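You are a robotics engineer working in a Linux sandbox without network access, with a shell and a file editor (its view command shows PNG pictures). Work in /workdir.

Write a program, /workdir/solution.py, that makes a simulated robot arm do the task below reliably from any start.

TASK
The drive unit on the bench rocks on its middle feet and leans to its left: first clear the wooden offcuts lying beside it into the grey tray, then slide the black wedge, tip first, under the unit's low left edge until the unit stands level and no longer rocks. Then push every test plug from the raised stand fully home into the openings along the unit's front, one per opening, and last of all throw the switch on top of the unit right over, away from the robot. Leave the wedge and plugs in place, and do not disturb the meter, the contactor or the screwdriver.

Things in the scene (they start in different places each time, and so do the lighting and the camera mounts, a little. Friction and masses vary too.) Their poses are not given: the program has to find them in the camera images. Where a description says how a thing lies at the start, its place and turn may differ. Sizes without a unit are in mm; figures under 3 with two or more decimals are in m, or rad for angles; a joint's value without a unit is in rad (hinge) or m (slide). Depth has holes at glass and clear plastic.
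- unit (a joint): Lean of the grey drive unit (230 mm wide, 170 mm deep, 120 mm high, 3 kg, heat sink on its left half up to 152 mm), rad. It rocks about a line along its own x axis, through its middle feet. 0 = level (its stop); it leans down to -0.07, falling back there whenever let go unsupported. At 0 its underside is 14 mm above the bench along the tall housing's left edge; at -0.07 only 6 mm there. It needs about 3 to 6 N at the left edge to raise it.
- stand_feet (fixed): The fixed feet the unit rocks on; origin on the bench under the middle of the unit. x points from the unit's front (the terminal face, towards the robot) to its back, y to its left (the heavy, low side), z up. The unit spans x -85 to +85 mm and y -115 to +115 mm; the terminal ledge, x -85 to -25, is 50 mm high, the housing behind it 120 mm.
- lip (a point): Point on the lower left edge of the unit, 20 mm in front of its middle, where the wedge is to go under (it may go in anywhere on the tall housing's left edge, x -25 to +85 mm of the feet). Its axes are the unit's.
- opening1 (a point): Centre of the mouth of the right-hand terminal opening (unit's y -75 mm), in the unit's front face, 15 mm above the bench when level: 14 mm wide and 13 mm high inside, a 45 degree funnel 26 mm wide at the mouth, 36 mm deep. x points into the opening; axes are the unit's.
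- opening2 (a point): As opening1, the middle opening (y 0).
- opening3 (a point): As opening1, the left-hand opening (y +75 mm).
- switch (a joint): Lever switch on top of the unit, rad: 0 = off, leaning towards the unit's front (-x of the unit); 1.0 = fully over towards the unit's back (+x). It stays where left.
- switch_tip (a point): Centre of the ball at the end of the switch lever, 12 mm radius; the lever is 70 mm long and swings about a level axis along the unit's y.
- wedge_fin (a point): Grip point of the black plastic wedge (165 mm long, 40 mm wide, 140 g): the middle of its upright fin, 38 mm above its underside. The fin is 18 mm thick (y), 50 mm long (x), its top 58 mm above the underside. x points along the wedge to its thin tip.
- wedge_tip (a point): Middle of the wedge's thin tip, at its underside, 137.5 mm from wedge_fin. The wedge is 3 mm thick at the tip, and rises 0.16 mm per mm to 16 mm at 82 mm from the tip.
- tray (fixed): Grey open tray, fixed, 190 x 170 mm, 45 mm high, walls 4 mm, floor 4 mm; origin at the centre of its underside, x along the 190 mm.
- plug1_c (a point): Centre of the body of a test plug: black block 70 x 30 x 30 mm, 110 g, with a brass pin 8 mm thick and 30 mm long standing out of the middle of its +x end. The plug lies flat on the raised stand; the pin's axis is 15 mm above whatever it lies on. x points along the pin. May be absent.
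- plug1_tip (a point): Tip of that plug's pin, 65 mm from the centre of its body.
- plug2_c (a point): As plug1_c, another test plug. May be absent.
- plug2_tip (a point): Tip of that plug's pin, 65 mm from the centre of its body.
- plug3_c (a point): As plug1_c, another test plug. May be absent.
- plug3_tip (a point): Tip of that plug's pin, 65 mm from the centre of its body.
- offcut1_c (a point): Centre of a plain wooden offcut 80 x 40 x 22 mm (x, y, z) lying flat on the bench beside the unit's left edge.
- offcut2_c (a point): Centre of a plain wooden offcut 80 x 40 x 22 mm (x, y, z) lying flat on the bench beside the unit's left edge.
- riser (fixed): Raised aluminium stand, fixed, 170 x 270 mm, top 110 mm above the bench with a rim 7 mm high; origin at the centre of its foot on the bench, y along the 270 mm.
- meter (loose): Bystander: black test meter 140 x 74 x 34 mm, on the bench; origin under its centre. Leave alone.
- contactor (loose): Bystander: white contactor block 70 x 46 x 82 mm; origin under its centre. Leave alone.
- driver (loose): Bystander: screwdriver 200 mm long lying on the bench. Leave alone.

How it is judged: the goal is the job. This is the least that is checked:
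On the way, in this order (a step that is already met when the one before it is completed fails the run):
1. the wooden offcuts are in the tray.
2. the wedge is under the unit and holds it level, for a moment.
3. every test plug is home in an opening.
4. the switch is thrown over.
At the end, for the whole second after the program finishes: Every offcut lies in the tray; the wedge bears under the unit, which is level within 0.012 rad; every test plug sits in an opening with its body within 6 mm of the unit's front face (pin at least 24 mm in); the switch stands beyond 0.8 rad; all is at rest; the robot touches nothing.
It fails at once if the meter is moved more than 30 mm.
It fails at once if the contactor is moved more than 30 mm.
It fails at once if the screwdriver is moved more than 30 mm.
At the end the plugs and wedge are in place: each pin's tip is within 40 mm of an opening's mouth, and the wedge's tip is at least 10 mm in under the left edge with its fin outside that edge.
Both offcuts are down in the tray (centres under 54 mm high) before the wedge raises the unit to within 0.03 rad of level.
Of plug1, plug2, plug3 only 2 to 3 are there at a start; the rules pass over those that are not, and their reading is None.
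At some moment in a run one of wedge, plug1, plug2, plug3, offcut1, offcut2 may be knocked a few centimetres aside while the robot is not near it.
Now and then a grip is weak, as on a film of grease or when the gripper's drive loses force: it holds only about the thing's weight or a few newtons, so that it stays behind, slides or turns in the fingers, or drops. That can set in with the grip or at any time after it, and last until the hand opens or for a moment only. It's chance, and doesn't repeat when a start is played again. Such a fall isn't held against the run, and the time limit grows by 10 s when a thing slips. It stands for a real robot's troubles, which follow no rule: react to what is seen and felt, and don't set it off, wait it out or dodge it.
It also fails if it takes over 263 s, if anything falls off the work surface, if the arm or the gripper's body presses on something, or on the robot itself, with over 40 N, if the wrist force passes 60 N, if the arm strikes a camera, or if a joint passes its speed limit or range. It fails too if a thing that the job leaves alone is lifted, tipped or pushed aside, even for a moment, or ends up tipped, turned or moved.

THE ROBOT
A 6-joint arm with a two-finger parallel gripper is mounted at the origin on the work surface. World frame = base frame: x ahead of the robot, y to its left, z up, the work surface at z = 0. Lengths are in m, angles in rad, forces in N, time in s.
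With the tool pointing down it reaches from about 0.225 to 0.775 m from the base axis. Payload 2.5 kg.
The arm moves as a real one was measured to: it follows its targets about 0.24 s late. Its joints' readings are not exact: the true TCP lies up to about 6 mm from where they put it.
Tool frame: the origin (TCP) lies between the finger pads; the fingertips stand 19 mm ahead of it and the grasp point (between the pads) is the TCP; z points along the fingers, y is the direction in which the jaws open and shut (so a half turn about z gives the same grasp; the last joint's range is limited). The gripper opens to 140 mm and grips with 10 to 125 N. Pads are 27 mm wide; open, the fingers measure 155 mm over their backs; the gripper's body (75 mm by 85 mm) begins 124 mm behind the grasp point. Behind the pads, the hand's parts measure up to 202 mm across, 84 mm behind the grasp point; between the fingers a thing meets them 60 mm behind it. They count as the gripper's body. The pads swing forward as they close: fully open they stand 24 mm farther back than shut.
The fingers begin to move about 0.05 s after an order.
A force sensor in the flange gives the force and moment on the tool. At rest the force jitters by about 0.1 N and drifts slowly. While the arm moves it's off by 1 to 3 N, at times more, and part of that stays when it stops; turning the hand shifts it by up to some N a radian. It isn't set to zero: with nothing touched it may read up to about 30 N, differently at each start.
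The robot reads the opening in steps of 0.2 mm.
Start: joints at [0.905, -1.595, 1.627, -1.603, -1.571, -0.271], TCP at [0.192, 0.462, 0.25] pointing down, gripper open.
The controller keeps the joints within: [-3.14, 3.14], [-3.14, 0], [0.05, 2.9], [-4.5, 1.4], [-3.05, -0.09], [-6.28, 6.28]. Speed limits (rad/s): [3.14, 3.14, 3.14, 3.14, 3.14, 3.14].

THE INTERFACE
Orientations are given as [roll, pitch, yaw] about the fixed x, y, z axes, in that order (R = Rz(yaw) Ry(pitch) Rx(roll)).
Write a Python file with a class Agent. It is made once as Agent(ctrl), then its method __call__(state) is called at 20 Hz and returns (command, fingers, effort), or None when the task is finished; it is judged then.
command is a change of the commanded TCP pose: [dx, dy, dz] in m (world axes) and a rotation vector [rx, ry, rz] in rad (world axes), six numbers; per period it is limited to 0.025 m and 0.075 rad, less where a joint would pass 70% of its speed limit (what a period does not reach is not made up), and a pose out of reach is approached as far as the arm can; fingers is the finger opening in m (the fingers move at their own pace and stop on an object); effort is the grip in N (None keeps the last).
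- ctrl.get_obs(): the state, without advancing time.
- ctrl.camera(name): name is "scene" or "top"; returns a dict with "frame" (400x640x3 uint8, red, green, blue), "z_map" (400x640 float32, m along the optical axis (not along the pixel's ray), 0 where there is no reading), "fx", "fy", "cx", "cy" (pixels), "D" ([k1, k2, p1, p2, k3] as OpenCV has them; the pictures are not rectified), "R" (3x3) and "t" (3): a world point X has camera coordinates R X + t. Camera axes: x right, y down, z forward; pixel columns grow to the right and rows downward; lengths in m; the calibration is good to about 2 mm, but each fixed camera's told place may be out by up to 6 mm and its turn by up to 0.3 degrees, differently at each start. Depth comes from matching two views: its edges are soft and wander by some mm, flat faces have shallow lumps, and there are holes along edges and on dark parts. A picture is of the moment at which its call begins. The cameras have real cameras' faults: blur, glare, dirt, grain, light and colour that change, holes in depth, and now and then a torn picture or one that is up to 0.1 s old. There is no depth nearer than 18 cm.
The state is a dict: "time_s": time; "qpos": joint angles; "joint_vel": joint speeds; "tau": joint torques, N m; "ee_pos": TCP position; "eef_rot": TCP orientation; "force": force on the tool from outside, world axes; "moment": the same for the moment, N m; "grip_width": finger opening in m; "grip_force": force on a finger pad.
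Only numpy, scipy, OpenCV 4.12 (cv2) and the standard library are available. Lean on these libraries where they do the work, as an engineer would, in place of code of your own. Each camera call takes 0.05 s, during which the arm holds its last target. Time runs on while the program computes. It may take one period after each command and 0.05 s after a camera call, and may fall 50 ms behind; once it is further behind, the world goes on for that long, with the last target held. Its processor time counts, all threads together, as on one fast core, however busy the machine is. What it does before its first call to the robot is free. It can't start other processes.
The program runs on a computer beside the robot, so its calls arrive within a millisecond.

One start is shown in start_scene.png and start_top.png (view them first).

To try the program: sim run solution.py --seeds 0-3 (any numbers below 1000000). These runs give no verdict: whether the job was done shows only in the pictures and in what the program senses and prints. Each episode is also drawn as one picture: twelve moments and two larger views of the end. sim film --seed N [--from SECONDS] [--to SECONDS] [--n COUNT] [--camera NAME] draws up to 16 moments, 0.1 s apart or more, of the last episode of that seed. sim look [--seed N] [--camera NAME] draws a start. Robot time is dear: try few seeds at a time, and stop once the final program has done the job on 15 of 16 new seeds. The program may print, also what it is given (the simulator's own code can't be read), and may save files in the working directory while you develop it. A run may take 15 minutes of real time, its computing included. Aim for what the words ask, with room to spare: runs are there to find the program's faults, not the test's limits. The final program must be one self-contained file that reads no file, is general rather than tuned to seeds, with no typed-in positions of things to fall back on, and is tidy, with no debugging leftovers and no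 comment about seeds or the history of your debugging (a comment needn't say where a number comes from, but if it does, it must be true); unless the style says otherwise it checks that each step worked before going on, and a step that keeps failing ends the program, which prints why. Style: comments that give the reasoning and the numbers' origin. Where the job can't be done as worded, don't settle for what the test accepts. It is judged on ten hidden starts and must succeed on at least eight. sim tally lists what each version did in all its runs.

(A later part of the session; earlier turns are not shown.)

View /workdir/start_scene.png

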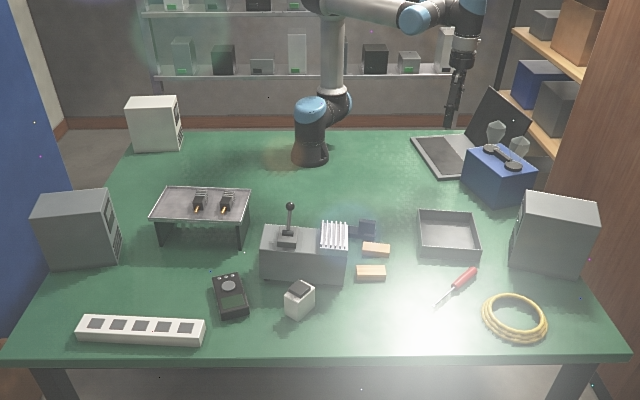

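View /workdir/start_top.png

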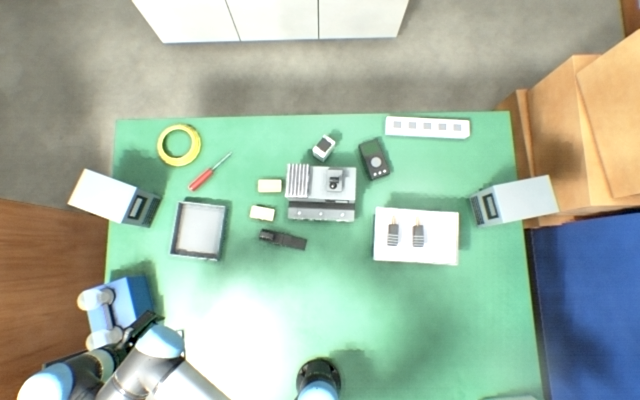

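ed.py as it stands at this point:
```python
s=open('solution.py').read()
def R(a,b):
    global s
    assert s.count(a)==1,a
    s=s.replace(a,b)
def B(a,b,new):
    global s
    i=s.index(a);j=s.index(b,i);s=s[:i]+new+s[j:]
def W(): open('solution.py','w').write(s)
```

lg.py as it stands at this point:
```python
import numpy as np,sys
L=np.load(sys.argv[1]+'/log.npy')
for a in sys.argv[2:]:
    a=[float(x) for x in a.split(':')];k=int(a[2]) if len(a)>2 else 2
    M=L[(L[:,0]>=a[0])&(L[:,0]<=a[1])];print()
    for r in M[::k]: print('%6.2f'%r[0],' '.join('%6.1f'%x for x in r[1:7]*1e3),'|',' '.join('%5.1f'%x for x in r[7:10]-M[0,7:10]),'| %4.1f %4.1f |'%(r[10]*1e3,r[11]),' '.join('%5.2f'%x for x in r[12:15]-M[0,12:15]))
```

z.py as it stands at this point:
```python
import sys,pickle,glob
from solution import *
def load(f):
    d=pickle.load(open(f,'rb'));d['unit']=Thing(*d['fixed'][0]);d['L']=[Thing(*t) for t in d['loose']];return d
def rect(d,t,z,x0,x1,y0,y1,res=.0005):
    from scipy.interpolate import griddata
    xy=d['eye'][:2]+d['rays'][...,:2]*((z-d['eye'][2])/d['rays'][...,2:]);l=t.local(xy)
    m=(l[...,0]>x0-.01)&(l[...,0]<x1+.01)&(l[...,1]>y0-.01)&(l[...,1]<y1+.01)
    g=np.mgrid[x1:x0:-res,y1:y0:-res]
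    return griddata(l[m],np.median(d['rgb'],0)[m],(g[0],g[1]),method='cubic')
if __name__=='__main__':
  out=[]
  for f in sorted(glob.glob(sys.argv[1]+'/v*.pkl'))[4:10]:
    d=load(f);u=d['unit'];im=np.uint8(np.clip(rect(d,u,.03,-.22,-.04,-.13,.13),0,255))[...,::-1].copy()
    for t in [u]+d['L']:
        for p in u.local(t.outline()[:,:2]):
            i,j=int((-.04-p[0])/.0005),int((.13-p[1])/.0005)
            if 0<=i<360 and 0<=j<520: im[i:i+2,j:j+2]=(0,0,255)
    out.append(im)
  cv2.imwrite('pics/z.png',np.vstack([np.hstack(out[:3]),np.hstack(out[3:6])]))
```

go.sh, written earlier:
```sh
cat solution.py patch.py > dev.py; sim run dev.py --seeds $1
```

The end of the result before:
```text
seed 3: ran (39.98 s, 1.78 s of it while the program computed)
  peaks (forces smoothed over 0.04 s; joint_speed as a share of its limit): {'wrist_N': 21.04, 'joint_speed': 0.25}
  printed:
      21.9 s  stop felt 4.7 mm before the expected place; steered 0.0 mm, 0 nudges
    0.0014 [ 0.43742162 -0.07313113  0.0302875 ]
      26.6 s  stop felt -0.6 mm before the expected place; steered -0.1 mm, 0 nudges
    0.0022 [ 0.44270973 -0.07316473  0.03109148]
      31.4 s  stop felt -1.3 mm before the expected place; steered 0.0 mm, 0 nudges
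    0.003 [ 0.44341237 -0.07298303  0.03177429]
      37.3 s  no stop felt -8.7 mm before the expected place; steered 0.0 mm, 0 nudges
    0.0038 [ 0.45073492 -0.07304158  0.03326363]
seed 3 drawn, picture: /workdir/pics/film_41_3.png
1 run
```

```bash
cd /workdir; python3 - <<'E'
from ed import *
R('''        if (yield from self.slide(lambda s: self.plug_pose(y, -s), -gap, 0.0, grasp, 0.0014, True)):
            self.plug_stopped.add(y)
''','''        # The pin has 2.5 mm of headroom, and the grip's own preload takes up 0.5 mm of the
        # lift. Held lower, it catches on a step in the middle opening, 4 mm short of home.
        self.plug_stops[y] += yield from self.slide(lambda s: self.plug_pose(y, -s), -gap, 0.0, grasp, 0.0025, True)
''')
R("self.plug_stopped = set()","self.plug_stops = Counter()")
R("self.plug_stopped.discard(y)","self.plug_stops[y] = 0")
R('''    def is_home(self, plug, y):
''','''    def is_home(self, plug, y):
        """The camera sees the gap to 2 or 3 mm, so it gets more slack the oftener the stop was felt."""
''')
R("return gap < (0.006 if y in self.plug_stopped else 0.001)","return gap < (0.0, 0.0045, 0.007)[min(self.plug_stops[y], 2)]")
W()
E
sh go.sh 2-5 | grep -v "wedge .* mm in"
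```

```text
seed 2: ran (154.04 s, 8.79 s of it while the program computed)
  peaks (forces smoothed over 0.04 s; joint_speed as a share of its limit): {'wrist_N': 19.84, 'joint_speed': 0.37}
  printed:
    runs/225237187_14276
       2.0 s  put an offcut in the tray
      19.6 s  hand-eye offset [-0.2  2. ] mm
      19.6 s  put an offcut in the tray
      34.6 s  hand-eye offset [-3.1  1.7] mm
      34.6 s  set the wedge
      55.0 s  stop felt 5.6 mm before the expected place; steered 0.0 mm, 0 nudges
      59.1 s  fetch a plug for the opening at y 75
      76.2 s  hand-eye offset [-3.1  1.7] mm
      76.2 s  plug at y 75: 51.5 mm from the face
      76.2 s  push home the plug at y 75
      90.1 s  stop felt -0.1 mm before the expected place; steered 2.2 mm, 1 nudges
      93.8 s  hand-eye offset [-3.1  1.9] mm
      93.8 s  plug at y 75: 2.6 mm from the face
      93.8 s  fetch a plug for the opening at y 0
     114.0 s  stop felt 0.1 mm before the expected place; steered 1.4 mm, 0 nudges
     117.7 s  hand-eye offset [-3.1  1.9] mm
     117.7 s  plug at y 75: 1.4 mm from the face
     117.7 s  plug at y 0: 0.6 mm from the face
     117.7 s  fetch a plug for the opening at y -75
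     136.0 s  stop felt 0.4 mm before the expected place; steered 1.2 mm, 0 nudges
     139.6 s  hand-eye offset [-3.2  1.1] mm
     139.6 s  plug at y 75: 2.1 mm from the face
     139.6 s  plug at y 0: 1.8 mm from the face
     139.6 s  plug at y -75: -1.3 mm from the face
     139.6 s  switch at 0.07 rad
     139.6 s  throw the switch
     148.6 s  stop felt 3.5 mm before the expected place
     151.6 s  plug at y 75: 2.1 mm from the face
     151.6 s  plug at y 0: 1.3 mm from the face
     151.6 s  plug at y -75: -1.7 mm from the face
     151.6 s  switch at 0.89 rad
     151.6 s  done: offcuts in the tray, unit level, plugs home, switch over
seed 3: ran (145.6 s, 8.0 s of it while the program computed)
  peaks (forces smoothed over 0.04 s; joint_speed as a share of its limit): {'wrist_N': 20.36, 'joint_speed': 0.34}
  printed:
    runs/225237146_14278
       2.0 s  put an offcut in the tray
      18.8 s  hand-eye offset [-0.2  5. ] mm
      18.8 s  put an offcut in the tray
      27.1 s  trying again: the thing slipped out
      30.2 s  put an offcut in the tray
      33.6 s  trying again: something was moved
      36.2 s  put an offcut in the tray
      50.8 s  hand-eye offset [-0.2  3.7] mm
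      50.8 s  set the wedge
      70.4 s  stop felt 3.8 mm before the expected place; steered 0.0 mm, 0 nudges
      74.3 s  fetch a plug for the opening at y 75
      91.3 s  hand-eye offset [-0.6 -0.2] mm
      91.3 s  plug at y 75: 46.6 mm from the face
      91.3 s  push home the plug at y 75
     104.2 s  stop felt -1.4 mm before the expected place; steered 1.4 mm, 0 nudges
     107.6 s  hand-eye offset [-0.6 -1.2] mm
     107.6 s  plug at y 75: -2.1 mm from the face
     107.6 s  fetch a plug for the opening at y 0
     128.1 s  stop felt -1.2 mm before the expected place; steered 1.9 mm, 1 nudges
     131.4 s  hand-eye offset [-0.6 -0.5] mm
     131.4 s  plug at y 75: -1.5 mm from the face
     131.4 s  plug at y 0: -0.4 mm from the face
     131.4 s  switch at 0.01 rad
     131.4 s  throw the switch
     140.7 s  stop felt 2.1 mm before the expected place
     143.4 s  plug at y 75: -2.8 mm from the face
     143.4 s  plug at y 0: 0.4 mm from the face
     143.4 s  switch at 0.90 rad
     143.4 s  done: offcuts in the tray, unit level, plugs home, switch over
seed 4: ran (129.23 s, 6.58 s of it while the program computed)
  peaks (forces smoothed over 0.04 s; joint_speed as a share of its limit): {'wrist_N': 19.83, 'joint_speed': 0.35}
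  printed:
    runs/225237296_14280
       2.0 s  put an offcut in the tray
      18.7 s  hand-eye offset [-0.3  2.4] mm
      18.7 s  put an offcut in the tray
      33.4 s  hand-eye offset [6.6 3.4] mm
      33.4 s  set the wedge
      54.8 s  stop felt -1.1 mm before the expected place; steered 0.0 mm, 0 nudges
      58.9 s  fetch a plug for the opening at y 75
      76.2 s  hand-eye offset [6.6 2. ] mm
      76.2 s  plug at y 75: 46.4 mm from the face
      76.2 s  push home the plug at y 75
      89.2 s  stop felt -1.5 mm before the expected place; steered 0.7 mm, 0 nudges
      92.8 s  hand-eye offset [6.7 2.4] mm
      92.8 s  plug at y 75: -0.0 mm from the face
      92.8 s  fetch a plug for the opening at y 0
     112.6 s  stop felt 3.0 mm before the expected place; steered -0.4 mm, 0 nudges
     116.1 s  hand-eye offset [6.6 2.3] mm
     116.1 s  plug at y 75: -0.1 mm from the face
     116.1 s  plug at y 0: -1.6 mm from the face
     116.1 s  switch at -0.04 rad
     116.1 s  throw the switch
     124.2 s  stop felt 9.5 mm before the expected place
     127.1 s  plug at y 75: 0.6 mm from the face
     127.1 s  plug at y 0: -1.8 mm from the face
     127.1 s  switch at 0.84 rad
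     127.1 s  done: offcuts in the tray, unit level, plugs home, switch over
seed 5: ran (166.82 s, 9.53 s of it while the program computed)
  peaks (forces smoothed over 0.04 s; joint_speed as a share of its limit): {'wrist_N': 20.26, 'joint_speed': 0.38}
  printed:
    runs/225237299_14282
       2.0 s  put an offcut in the tray
      18.8 s  hand-eye offset [-0.7  3.1] mm
      18.8 s  put an offcut in the tray
      32.9 s  set the wedge
      53.4 s  stop felt 4.9 mm before the expected place; steered 0.0 mm, 0 nudges
      57.4 s  fetch a plug for the opening at y 75
      75.3 s  hand-eye offset [-2.3  1. ] mm
      75.3 s  plug at y 75: 47.5 mm from the face
      75.3 s  push home the plug at y 75
      88.5 s  stop felt 0.6 mm before the expected place; steered 1.2 mm, 0 nudges
      92.0 s  hand-eye offset [-2.5 -0.2] mm
      92.0 s  plug at y 75: -0.2 mm from the face
      92.0 s  fetch a plug for the opening at y 0
     113.6 s  stop felt 3.7 mm before the expected place; steered 1.9 mm, 1 nudges
     117.1 s  hand-eye offset [-2.3  2.1] mm
     117.1 s  plug at y 75: 0.2 mm from the face
     117.1 s  plug at y 0: 3.6 mm from the face
     117.1 s  fetch a plug for the opening at y -75
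     136.0 s  stop felt 1.9 mm before the expected place; steered 0.0 mm, 0 nudges
     139.4 s  hand-eye offset [-2.3  1.6] mm
     139.4 s  plug at y 75: 0.8 mm from the face
     139.4 s  plug at y 0: 4.9 mm from the face
     139.4 s  push home the plug at y 0
     148.8 s  stop felt 3.8 mm before the expected place; steered 0.1 mm, 0 nudges
     152.2 s  hand-eye offset [-2.3  2.8] mm
     152.2 s  plug at y 75: 0.3 mm from the face
     152.2 s  plug at y 0: 3.6 mm from the face
     152.2 s  plug at y -75: -0.9 mm from the face
     152.2 s  switch at -0.04 rad
     152.2 s  throw the switch
     161.7 s  stop felt 2.4 mm before the expected place
     164.4 s  plug at y 75: 0.4 mm from the face
     164.4 s  plug at y 0: 3.4 mm from the face
     164.4 s  plug at y -75: -0.1 mm from the face
     164.4 s  switch at 0.86 rad
     164.4 s  done: offcuts in the tray, unit level, plugs home, switch over
seed 2 drawn, picture: /workdir/pics/film_45_2.png
seed 3 drawn, picture: /workdir/pics/film_45_3.png
seed 4 drawn, picture: /workdir/pics/film_45_4.png
seed 5 drawn, picture: /workdir/pics/film_45_5.png
4 run
```

```bash
cd /workdir; python3 lg.py runs/225237299_14282 107:114:3 145:149:3; python3 lg.py runs/225237296_14280 119.5:125:4;  python3 z.py runs/225237299_14282; python3 -c "
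from z import *
for f in sorted(glob.glob('runs/225237146_14278/v*.pkl'))[:5]:
    d=load(f);print(d['t'],[(t.xy.round(4),round(wrap(t.yaw),2),t.z) for t in d['L']])"
```

View /workdir/pics/z.png

View /workdir/pics/film_45_4.png

```text

107.01  424.3   42.1   32.5  424.3   42.1   32.6 |   0.0   0.0   0.0 | 32.0  0.0 |  0.00  0.00  0.00
107.16  424.3   42.1   32.5  424.3   42.1   32.5 |  -0.3   0.1  -0.7 | 42.8  0.0 |  0.00  0.01  0.01
107.31  424.3   42.1   29.5  424.3   42.1   32.5 |   0.2   0.1  -0.4 | 43.0  0.0 | -0.01  0.01  0.00
107.46  424.3   42.1   29.5  424.3   42.1   31.3 |   0.4  -0.2  -0.1 | 43.0  0.0 |  0.02 -0.01 -0.01
107.61  424.3   42.1   29.5  424.3   42.1   30.1 |  -0.5  -0.2  -0.4 | 43.0  0.0 | -0.02  0.01  0.02
107.76  424.3   42.1   29.5  424.4   42.1   29.9 |  -3.1   0.9   8.6 | 29.1 22.7 |  0.26  1.11 -0.02
107.91  424.3   42.1   32.0  424.4   42.1   29.9 |  -3.9   1.0   8.9 | 29.1 22.8 |  0.28  1.27 -0.02
108.06  424.3   42.1   32.0  424.2   42.2   30.5 |   0.2   0.5  -1.4 | 29.1 21.8 |  0.02 -0.01 -0.02
108.21  424.3   42.1   32.0  424.2   42.2   31.4 |  -0.1   1.5  -2.7 | 29.1 21.8 |  0.01 -0.02 -0.02
108.36  424.3   42.1   32.0  424.3   42.1   31.8 |  -0.1   1.3  -2.5 | 29.1 21.8 |  0.02 -0.02 -0.02
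108.51  425.9   42.0   32.0  424.2   42.2   31.9 |  -0.1   1.1  -2.8 | 29.1 21.8 |  0.00 -0.02 -0.02
108.66  428.3   41.9   32.0  424.7   42.1   31.9 |   0.3   0.4  -1.9 | 29.1 21.8 |  0.01 -0.01 -0.02
108.81  430.7   41.8   32.0  426.4   42.0   31.9 |  -0.4   0.5  -2.5 | 29.1 21.8 | -0.00  0.01 -0.00
108.96  433.1   41.7   32.0  428.5   41.9   31.9 |  -0.6   0.7  -2.0 | 29.1 21.8 |  0.03  0.04  0.01
109.11  435.5   41.5   32.0  430.9   41.8   31.9 |  -0.0   0.0  -2.0 | 29.1 21.8 | -0.01  0.02  0.00
109.26  437.9   41.4   32.0  433.2   41.7   31.9 |   0.3  -0.0  -1.2 | 29.1 21.8 | -0.00 -0.00 -0.01
109.41  440.3   41.3   32.0  435.6   41.5   31.9 |  -0.1   0.0  -1.5 | 29.1 21.8 | -0.00  0.01  0.01
109.56  442.7   41.2   32.0  438.0   41.4   31.9 |  -0.4   0.4  -1.7 | 29.1 21.8 |  0.00  0.05  0.03
109.71  445.1   41.0   32.0  440.4   41.3   31.9 |  -0.6   0.2  -1.7 | 29.1 21.8 | -0.02  0.03  0.02
109.86  447.5   40.9   32.0  442.8   41.2   31.9 |   0.1  -0.3  -2.7 | 29.1 21.8 | -0.05  0.00  0.02
110.01  449.9   40.8   32.0  445.2   41.0   31.9 |  -0.1   0.9  -1.9 | 29.1 21.8 |  0.10  0.18  0.02
110.16  442.9   43.4   32.0  446.8   41.2   31.6 |  -9.2   2.6   2.1 | 29.1 22.0 |  0.64  2.92  0.08
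110.31  442.9   43.4   32.0  447.0   41.6   31.5 |  -2.0   0.2  -3.2 | 29.1 21.7 |  0.12  0.55  0.06
110.46  442.9   43.4   32.0  444.8   42.7   31.9 |  -0.4   0.5  -2.0 | 29.1 21.8 |  0.03  0.06  0.02
110.61  443.7   43.4   32.0  443.4   43.2   31.9 |  -0.1   0.7  -1.8 | 29.1 21.8 |  0.02  0.03  0.00
110.76  446.1   43.3   32.0  443.2   43.4   31.9 |  -0.5   0.6  -1.6 | 29.1 21.8 |  0.03  0.05 -0.00
110.91  448.5   43.1   32.0  444.4   43.4   31.9 |  -0.4   0.3  -1.7 | 29.1 21.8 |  0.00  0.03  0.01
111.06  450.9   43.0   32.0  446.4   43.3   31.9 |  -0.8   0.1  -1.2 | 29.1 21.8 | -0.01  0.04  0.02
111.21  453.3   42.9   32.0  448.6   43.1   31.9 |  -0.9  -0.0  -2.1 | 29.1 21.8 | -0.02  0.07  0.04
111.36  455.7   42.7   32.0  451.0   43.0   31.9 |   0.2  -0.2  -2.1 | 29.1 21.8 | -0.02 -0.02 -0.01
111.51  458.1   42.6   32.0  453.4   42.9   31.9 |  -0.4   0.2  -2.1 | 29.1 21.8 | -0.01  0.02  0.01
111.66  460.4   42.5   32.0  455.8   42.8   31.9 |  -0.5   0.4  -1.7 | 29.1 21.8 |  0.03  0.05  0.02
111.81  462.3   42.4   32.0  458.1   42.6   31.9 |  -0.4   1.2  -1.8 | 29.1 21.8 |  0.04  0.04  0.00
111.96  463.8   42.3   32.0  460.3   42.5   31.9 |  -0.5   0.7  -2.0 | 29.1 21.8 |  0.02  0.02  0.01
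112.11  465.1   42.2   32.0  462.2   42.4   31.9 |  -1.2  -0.8  -2.0 | 29.1 21.8 | -0.05  0.08  0.06
112.26  466.2   42.2   32.0  463.7   42.3   31.9 |  -1.5  -0.2  -2.1 | 29.1 21.8 | -0.03  0.09  0.06
112.41  467.1   42.1   32.0  465.0   42.3   31.9 |  -0.9   0.5  -2.0 | 29.1 21.8 |  0.01  0.04  0.02
112.56  468.0   42.1   32.0  466.1   42.2   31.9 |  -0.7   0.6  -0.1 | 29.1 21.8 |  0.04  0.09  0.00
112.71  468.9   42.0   32.0  467.1   42.2   32.0 |  -0.9   0.4   0.2 | 29.1 21.9 |  0.05  0.14 -0.01
112.86  469.8   42.0   32.0  468.0   42.1   32.0 |  -0.6   0.5  -0.4 | 29.1 21.9 |  0.06  0.14 -0.01
113.01  470.7   41.9   32.0  468.9   42.1   32.0 |  -1.4   0.6   0.9 | 29.1 21.9 |  0.06  0.22  0.03
113.16  471.6   41.9   32.0  469.8   42.0   32.0 |  -1.7   1.2  -0.7 | 29.1 21.9 |  0.06  0.22  0.01
113.31  472.4   41.9   32.0  470.2   42.0   31.8 |  -9.2   0.8   4.5 | 29.1 22.3 |  0.09  2.49  0.09
113.46  472.9   41.6   32.1  470.4   41.9   31.6 | -14.3   0.6   6.3 | 29.1 22.5 |  0.01  4.24  0.13
113.61  470.4   41.9   31.4  470.7   41.9   31.4 | -17.3   0.5   8.2 | 29.1 22.6 |  0.12  5.39  0.16
113.76  470.4   41.9   31.4  470.6   41.8   31.3 | -14.3   0.3   6.5 | 29.1 22.5 |  0.05  4.35  0.14
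113.91  470.4   41.9   31.4  470.3   41.8   31.3 |  -5.8  -0.4   1.5 | 29.1 22.0 | -0.05  1.74  0.09

145.03  469.5   40.9   46.3  469.5   40.9   48.0 |   0.0   0.0   0.0 | 61.9  0.0 |  0.00  0.00  0.00
145.18  469.5   40.9   45.4  469.5   40.9   47.1 |   0.3  -0.2   0.7 | 61.9  0.0 |  0.03  0.01 -0.02
145.32  469.5   40.9   44.5  469.5   40.9   46.2 |  -0.7  -0.5   0.0 | 61.9  0.0 | -0.02  0.06  0.03
145.47  469.5   40.9   43.6  469.5   40.9   45.3 |  -0.3  -0.1   0.7 | 61.9  0.0 | -0.00  0.05  0.01
145.62  469.5   40.9   42.7  469.5   40.9   44.4 |  -1.3   0.2   1.1 | 61.9  0.0 |  0.01  0.09  0.03
145.78  469.5   40.9   41.8  469.5   40.9   43.5 |  -1.4   0.1   0.4 | 61.9  0.0 |  0.05  0.08  0.01
145.93  469.5   40.9   40.9  469.5   40.9   42.6 |  -1.4  -0.2   1.7 | 61.9  0.0 |  0.06  0.11  0.04
146.07  469.5   40.9   40.0  469.5   40.9   41.7 |  -0.9   0.4   1.3 | 61.9  0.0 |  0.06  0.08  0.01
146.22  469.5   40.9   35.6  469.5   40.9   40.8 |  -0.6   1.0   0.7 | 61.9  0.0 |  0.07  0.04 -0.01
146.38  469.5   40.9   30.6  469.5   40.9   38.6 |   0.3   0.6   0.7 | 61.9  0.0 |  0.06  0.03 -0.01
146.53  469.5   40.9   29.5  469.5   40.9   34.7 |  -0.7  -0.6   0.9 | 61.9  0.0 |  0.01  0.09  0.04
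146.68  469.5   40.9   29.5  469.4   40.9   31.4 |  -0.7   0.4   0.1 | 61.9  0.0 |  0.02  0.05  0.01
146.82  469.5   40.9   29.5  469.4   40.9   30.1 |  -0.7   0.7  -0.4 | 39.7  0.0 |  0.02  0.07  0.02
146.97  469.5   40.9   29.5  469.6   41.1   30.0 |  -4.6   2.5   9.4 | 30.1 21.0 |  0.66  1.37  0.41
147.12  469.5   40.9   32.0  469.6   41.1   30.0 |  -4.7   2.1   9.9 | 30.1 21.0 |  0.64  1.48  0.42
147.28  469.5   41.1   32.0  469.5   41.4   30.5 |   0.6   2.8  -1.5 | 29.9 21.1 |  1.09 -0.28  0.28
147.43  469.5   41.4   32.0  469.4   41.3   31.3 |  -0.8   1.7  -1.7 | 29.8 21.0 |  0.66  0.01  0.17
147.57  469.5   41.6   32.0  469.3   41.5   31.7 |  -0.5   1.4  -1.4 | 29.4 21.2 |  0.46  0.03  0.11
147.72  469.5   41.6   32.0  469.3   41.5   31.8 |  -0.5   0.6  -2.5 | 29.1 21.4 | -0.02  0.10 -0.01
147.88  469.5   41.6   32.0  469.2   41.5   31.8 |  -0.6  -0.2  -2.0 | 29.1 21.5 | -0.11  0.12 -0.01
148.03  469.8   41.6   32.0  469.2   41.5   31.8 |  -0.5  -0.1  -2.2 | 29.1 21.4 | -0.14  0.12 -0.01
148.18  470.7   41.5   32.0  469.3   41.6   31.8 |  -0.9   0.6  -1.8 | 29.1 21.5 | -0.03  0.27  0.01
148.32  471.6   41.5   32.0  469.8   41.6   31.8 |  -1.2  -0.0  -2.0 | 29.1 21.5 |  0.01  0.27  0.04
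148.47  472.4   41.4   32.0  470.1   41.6   31.6 |  -7.0   0.8   0.4 | 29.1 21.9 |  0.03  2.03  0.11
148.62  473.1   41.4   32.0  470.4   41.6   31.4 | -12.4   0.7   3.0 | 29.1 22.0 |  0.11  3.79  0.15
148.78  470.3   41.7   31.2  470.6   41.7   31.2 | -18.4   1.6   7.7 | 29.1 22.0 |  0.46  5.69  0.23
148.93  470.3   41.7   31.2  470.5   41.7   31.1 | -15.8   1.3   7.1 | 29.1 21.8 |  0.40  4.81  0.24

119.52  575.1  -20.6  243.2  575.1  -20.6  258.6 |   0.0   0.0   0.0 |  0.0  0.0 |  0.00  0.00  0.00
119.72  575.1  -20.6  227.4  575.2  -20.6  248.5 |   0.7   0.3   0.1 |  0.0  0.0 |  0.01 -0.02  0.01
119.92  575.1  -20.6  211.8  575.3  -20.6  233.9 |   0.5   0.6  -0.2 |  0.0  0.0 |  0.00 -0.02  0.01
120.12  575.1  -20.6  210.6  575.2  -20.6  219.2 |  -0.3  -0.0  -0.2 |  0.0  0.0 | -0.01 -0.00 -0.01
120.32  575.1  -20.6  210.6  575.1  -20.5  212.5 |   0.1   0.5  -0.3 |  0.0  0.0 |  0.01 -0.00  0.00
120.52  576.4  -20.7  210.6  575.1  -20.5  211.0 |   0.7   0.7  -0.7 |  0.0  0.0 |  0.01  0.00  0.00
120.72  582.3  -21.3  210.6  576.0  -20.6  210.7 |   0.3   1.0  -0.9 |  0.0  0.0 |  0.01  0.01  0.00
120.92  588.2  -21.9  210.6  580.2  -21.1  210.6 |  -0.1   1.1   0.9 |  0.0  0.0 |  0.02  0.01  0.00
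121.12  594.1  -22.5  210.6  585.7  -21.6  210.6 |   1.2   1.8  -0.7 |  0.0  0.0 |  0.03 -0.02  0.01
121.32  600.0  -23.1  210.6  591.5  -22.2  210.6 |  -0.7  -0.2  -0.6 |  0.0  0.0 |  0.01  0.03 -0.01
121.52  606.0  -23.7  210.6  597.3  -22.8  210.6 |  -0.9   2.2  -0.1 | -0.0  0.8 |  0.11  0.52  0.01
121.72  611.9  -24.3  210.6  603.2  -23.4  210.6 |  -1.1   1.2   0.9 | -0.0  0.7 |  0.08  0.44  0.01
121.92  617.8  -25.0  210.6  609.2  -24.1  210.6 |  -1.5   0.9   0.2 | -0.0  0.6 |  0.06  0.41  0.00
122.12  623.7  -25.6  210.6  615.1  -24.7  210.6 |  -1.1   0.5   1.5 | -0.0  0.6 |  0.04  0.35 -0.00
122.32  629.6  -26.2  210.6  621.0  -25.3  210.6 |  -1.6   0.3   0.6 | -0.0  0.5 |  0.05  0.34  0.01
122.52  635.5  -26.8  210.6  627.0  -25.9  210.6 |  -0.4   0.1   0.3 | -0.0  0.5 |  0.05  0.29  0.01
122.72  641.5  -27.4  210.6  632.9  -26.5  210.6 |  -0.7   0.5  -0.2 | -0.0  0.4 |  0.08  0.27  0.00
122.92  647.4  -28.0  210.6  638.8  -27.1  210.6 |  -1.2   0.2   0.0 | -0.0  0.4 |  0.09  0.27  0.00
123.12  650.7  -28.3  210.6  644.7  -27.7  210.5 |  -0.8   0.4  -1.2 | -0.0  0.5 |  0.04  0.32  0.00
123.32  651.9  -28.5  210.6  648.9  -28.2  210.5 |  -1.2   0.7  -0.2 | -0.0  0.5 |  0.05  0.40  0.01
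123.52  653.1  -28.6  210.6  651.0  -28.4  210.5 |  -0.9   0.3  -0.3 | -0.0  0.5 |  0.03  0.38  0.01
123.72  654.2  -28.7  210.6  652.3  -28.5  210.5 |  -1.1  -0.3  -0.6 | -0.0  0.5 |  0.02  0.37  0.00
123.92  655.4  -28.8  210.6  653.5  -28.6  210.5 |  -1.9  -0.4   0.3 | -0.0  0.8 |  0.04  0.64  0.01
124.12  656.6  -29.0  210.6  654.2  -28.7  210.4 |  -6.3   0.7   1.8 | -0.0  3.3 |  0.19  2.29  0.04
124.32  642.4  -27.5  210.3  653.9  -28.7  210.3 |  -4.3   0.8   2.3 | -0.0  2.4 |  0.10  1.56  0.03
124.52  638.5  -27.1  215.2  646.9  -28.0  210.4 |   0.8   0.4  -0.2 | -0.0  0.0 | -0.00 -0.01  0.00
124.72  638.5  -27.1  249.1  640.5  -27.2  214.0 |  -0.1  -0.1  -1.9 | -0.0  0.0 |  0.00  0.02 -0.00
124.92  637.3  -27.1  260.0  639.2  -27.2  236.2 |  -0.4   0.2  -0.2 | -0.0  0.0 | -0.02  0.01 -0.01
2.05 [(array([0.3951, 0.2139]), np.float64(-1.36), np.float64(0.0)), (array([0.4884, 0.119 ]), np.float64(1.87), np.float64(0.0)), (array([0.5826, 0.1333]), np.float64(1.71), np.float64(0.0)), (array([ 0.4709, -0.3096]), np.float64(-0.19), np.float64(0.11)), (array([ 0.4372, -0.4705]), np.float64(-0.12), np.float64(0.11))]
18.7583 [(array([0.3958, 0.2138]), np.float64(-1.36), np.float64(0.0)), (array([0.4883, 0.1192]), np.float64(1.85), np.float64(0.0)), (array([0.3767, 0.3638]), np.float64(0.04), np.float64(0.004)), (array([ 0.4703, -0.3092]), np.float64(-0.2), np.float64(0.11)), (array([ 0.4372, -0.4698]), np.float64(-0.12), np.float64(0.11))]
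30.2083 [(array([0.3958, 0.214 ]), np.float64(-1.36), np.float64(0.0)), (array([0.4877, 0.1178]), np.float64(1.9), np.float64(0.0)), (array([0.3772, 0.3638]), np.float64(0.05), np.float64(0.004)), (array([ 0.4706, -0.309 ]), np.float64(-0.19), np.float64(0.11)), (array([ 0.4368, -0.4698]), np.float64(-0.12), np.float64(0.11))]
36.1583 [(array([0.3952, 0.2137]), np.float64(-1.35), np.float64(0.0)), (array([0.4871, 0.1186]), np.float64(1.88), np.float64(0.0)), (array([0.3657, 0.4268]), np.float64(-0.06), np.float64(0.004)), (array([ 0.47  , -0.3093]), np.float64(-0.19), np.float64(0.11)), (array([ 0.438, -0.47 ]), np.float64(-0.12), np.float64(0.11))]
50.8083 [(array([0.395 , 0.2137]), np.float64(-1.35), np.float64(0.0)), (array([0.3645, 0.427 ]), np.float64(-0.06), np.float64(0.004)), (array([0.3825, 0.351 ]), np.float64(0.08), np.float64(0.004)), (array([ 0.4706, -0.3092]), np.float64(-0.2), np.float64(0.11)), (array([ 0.437 , -0.4695]), np.float64(-0.11), np.float64(0.11))]
```

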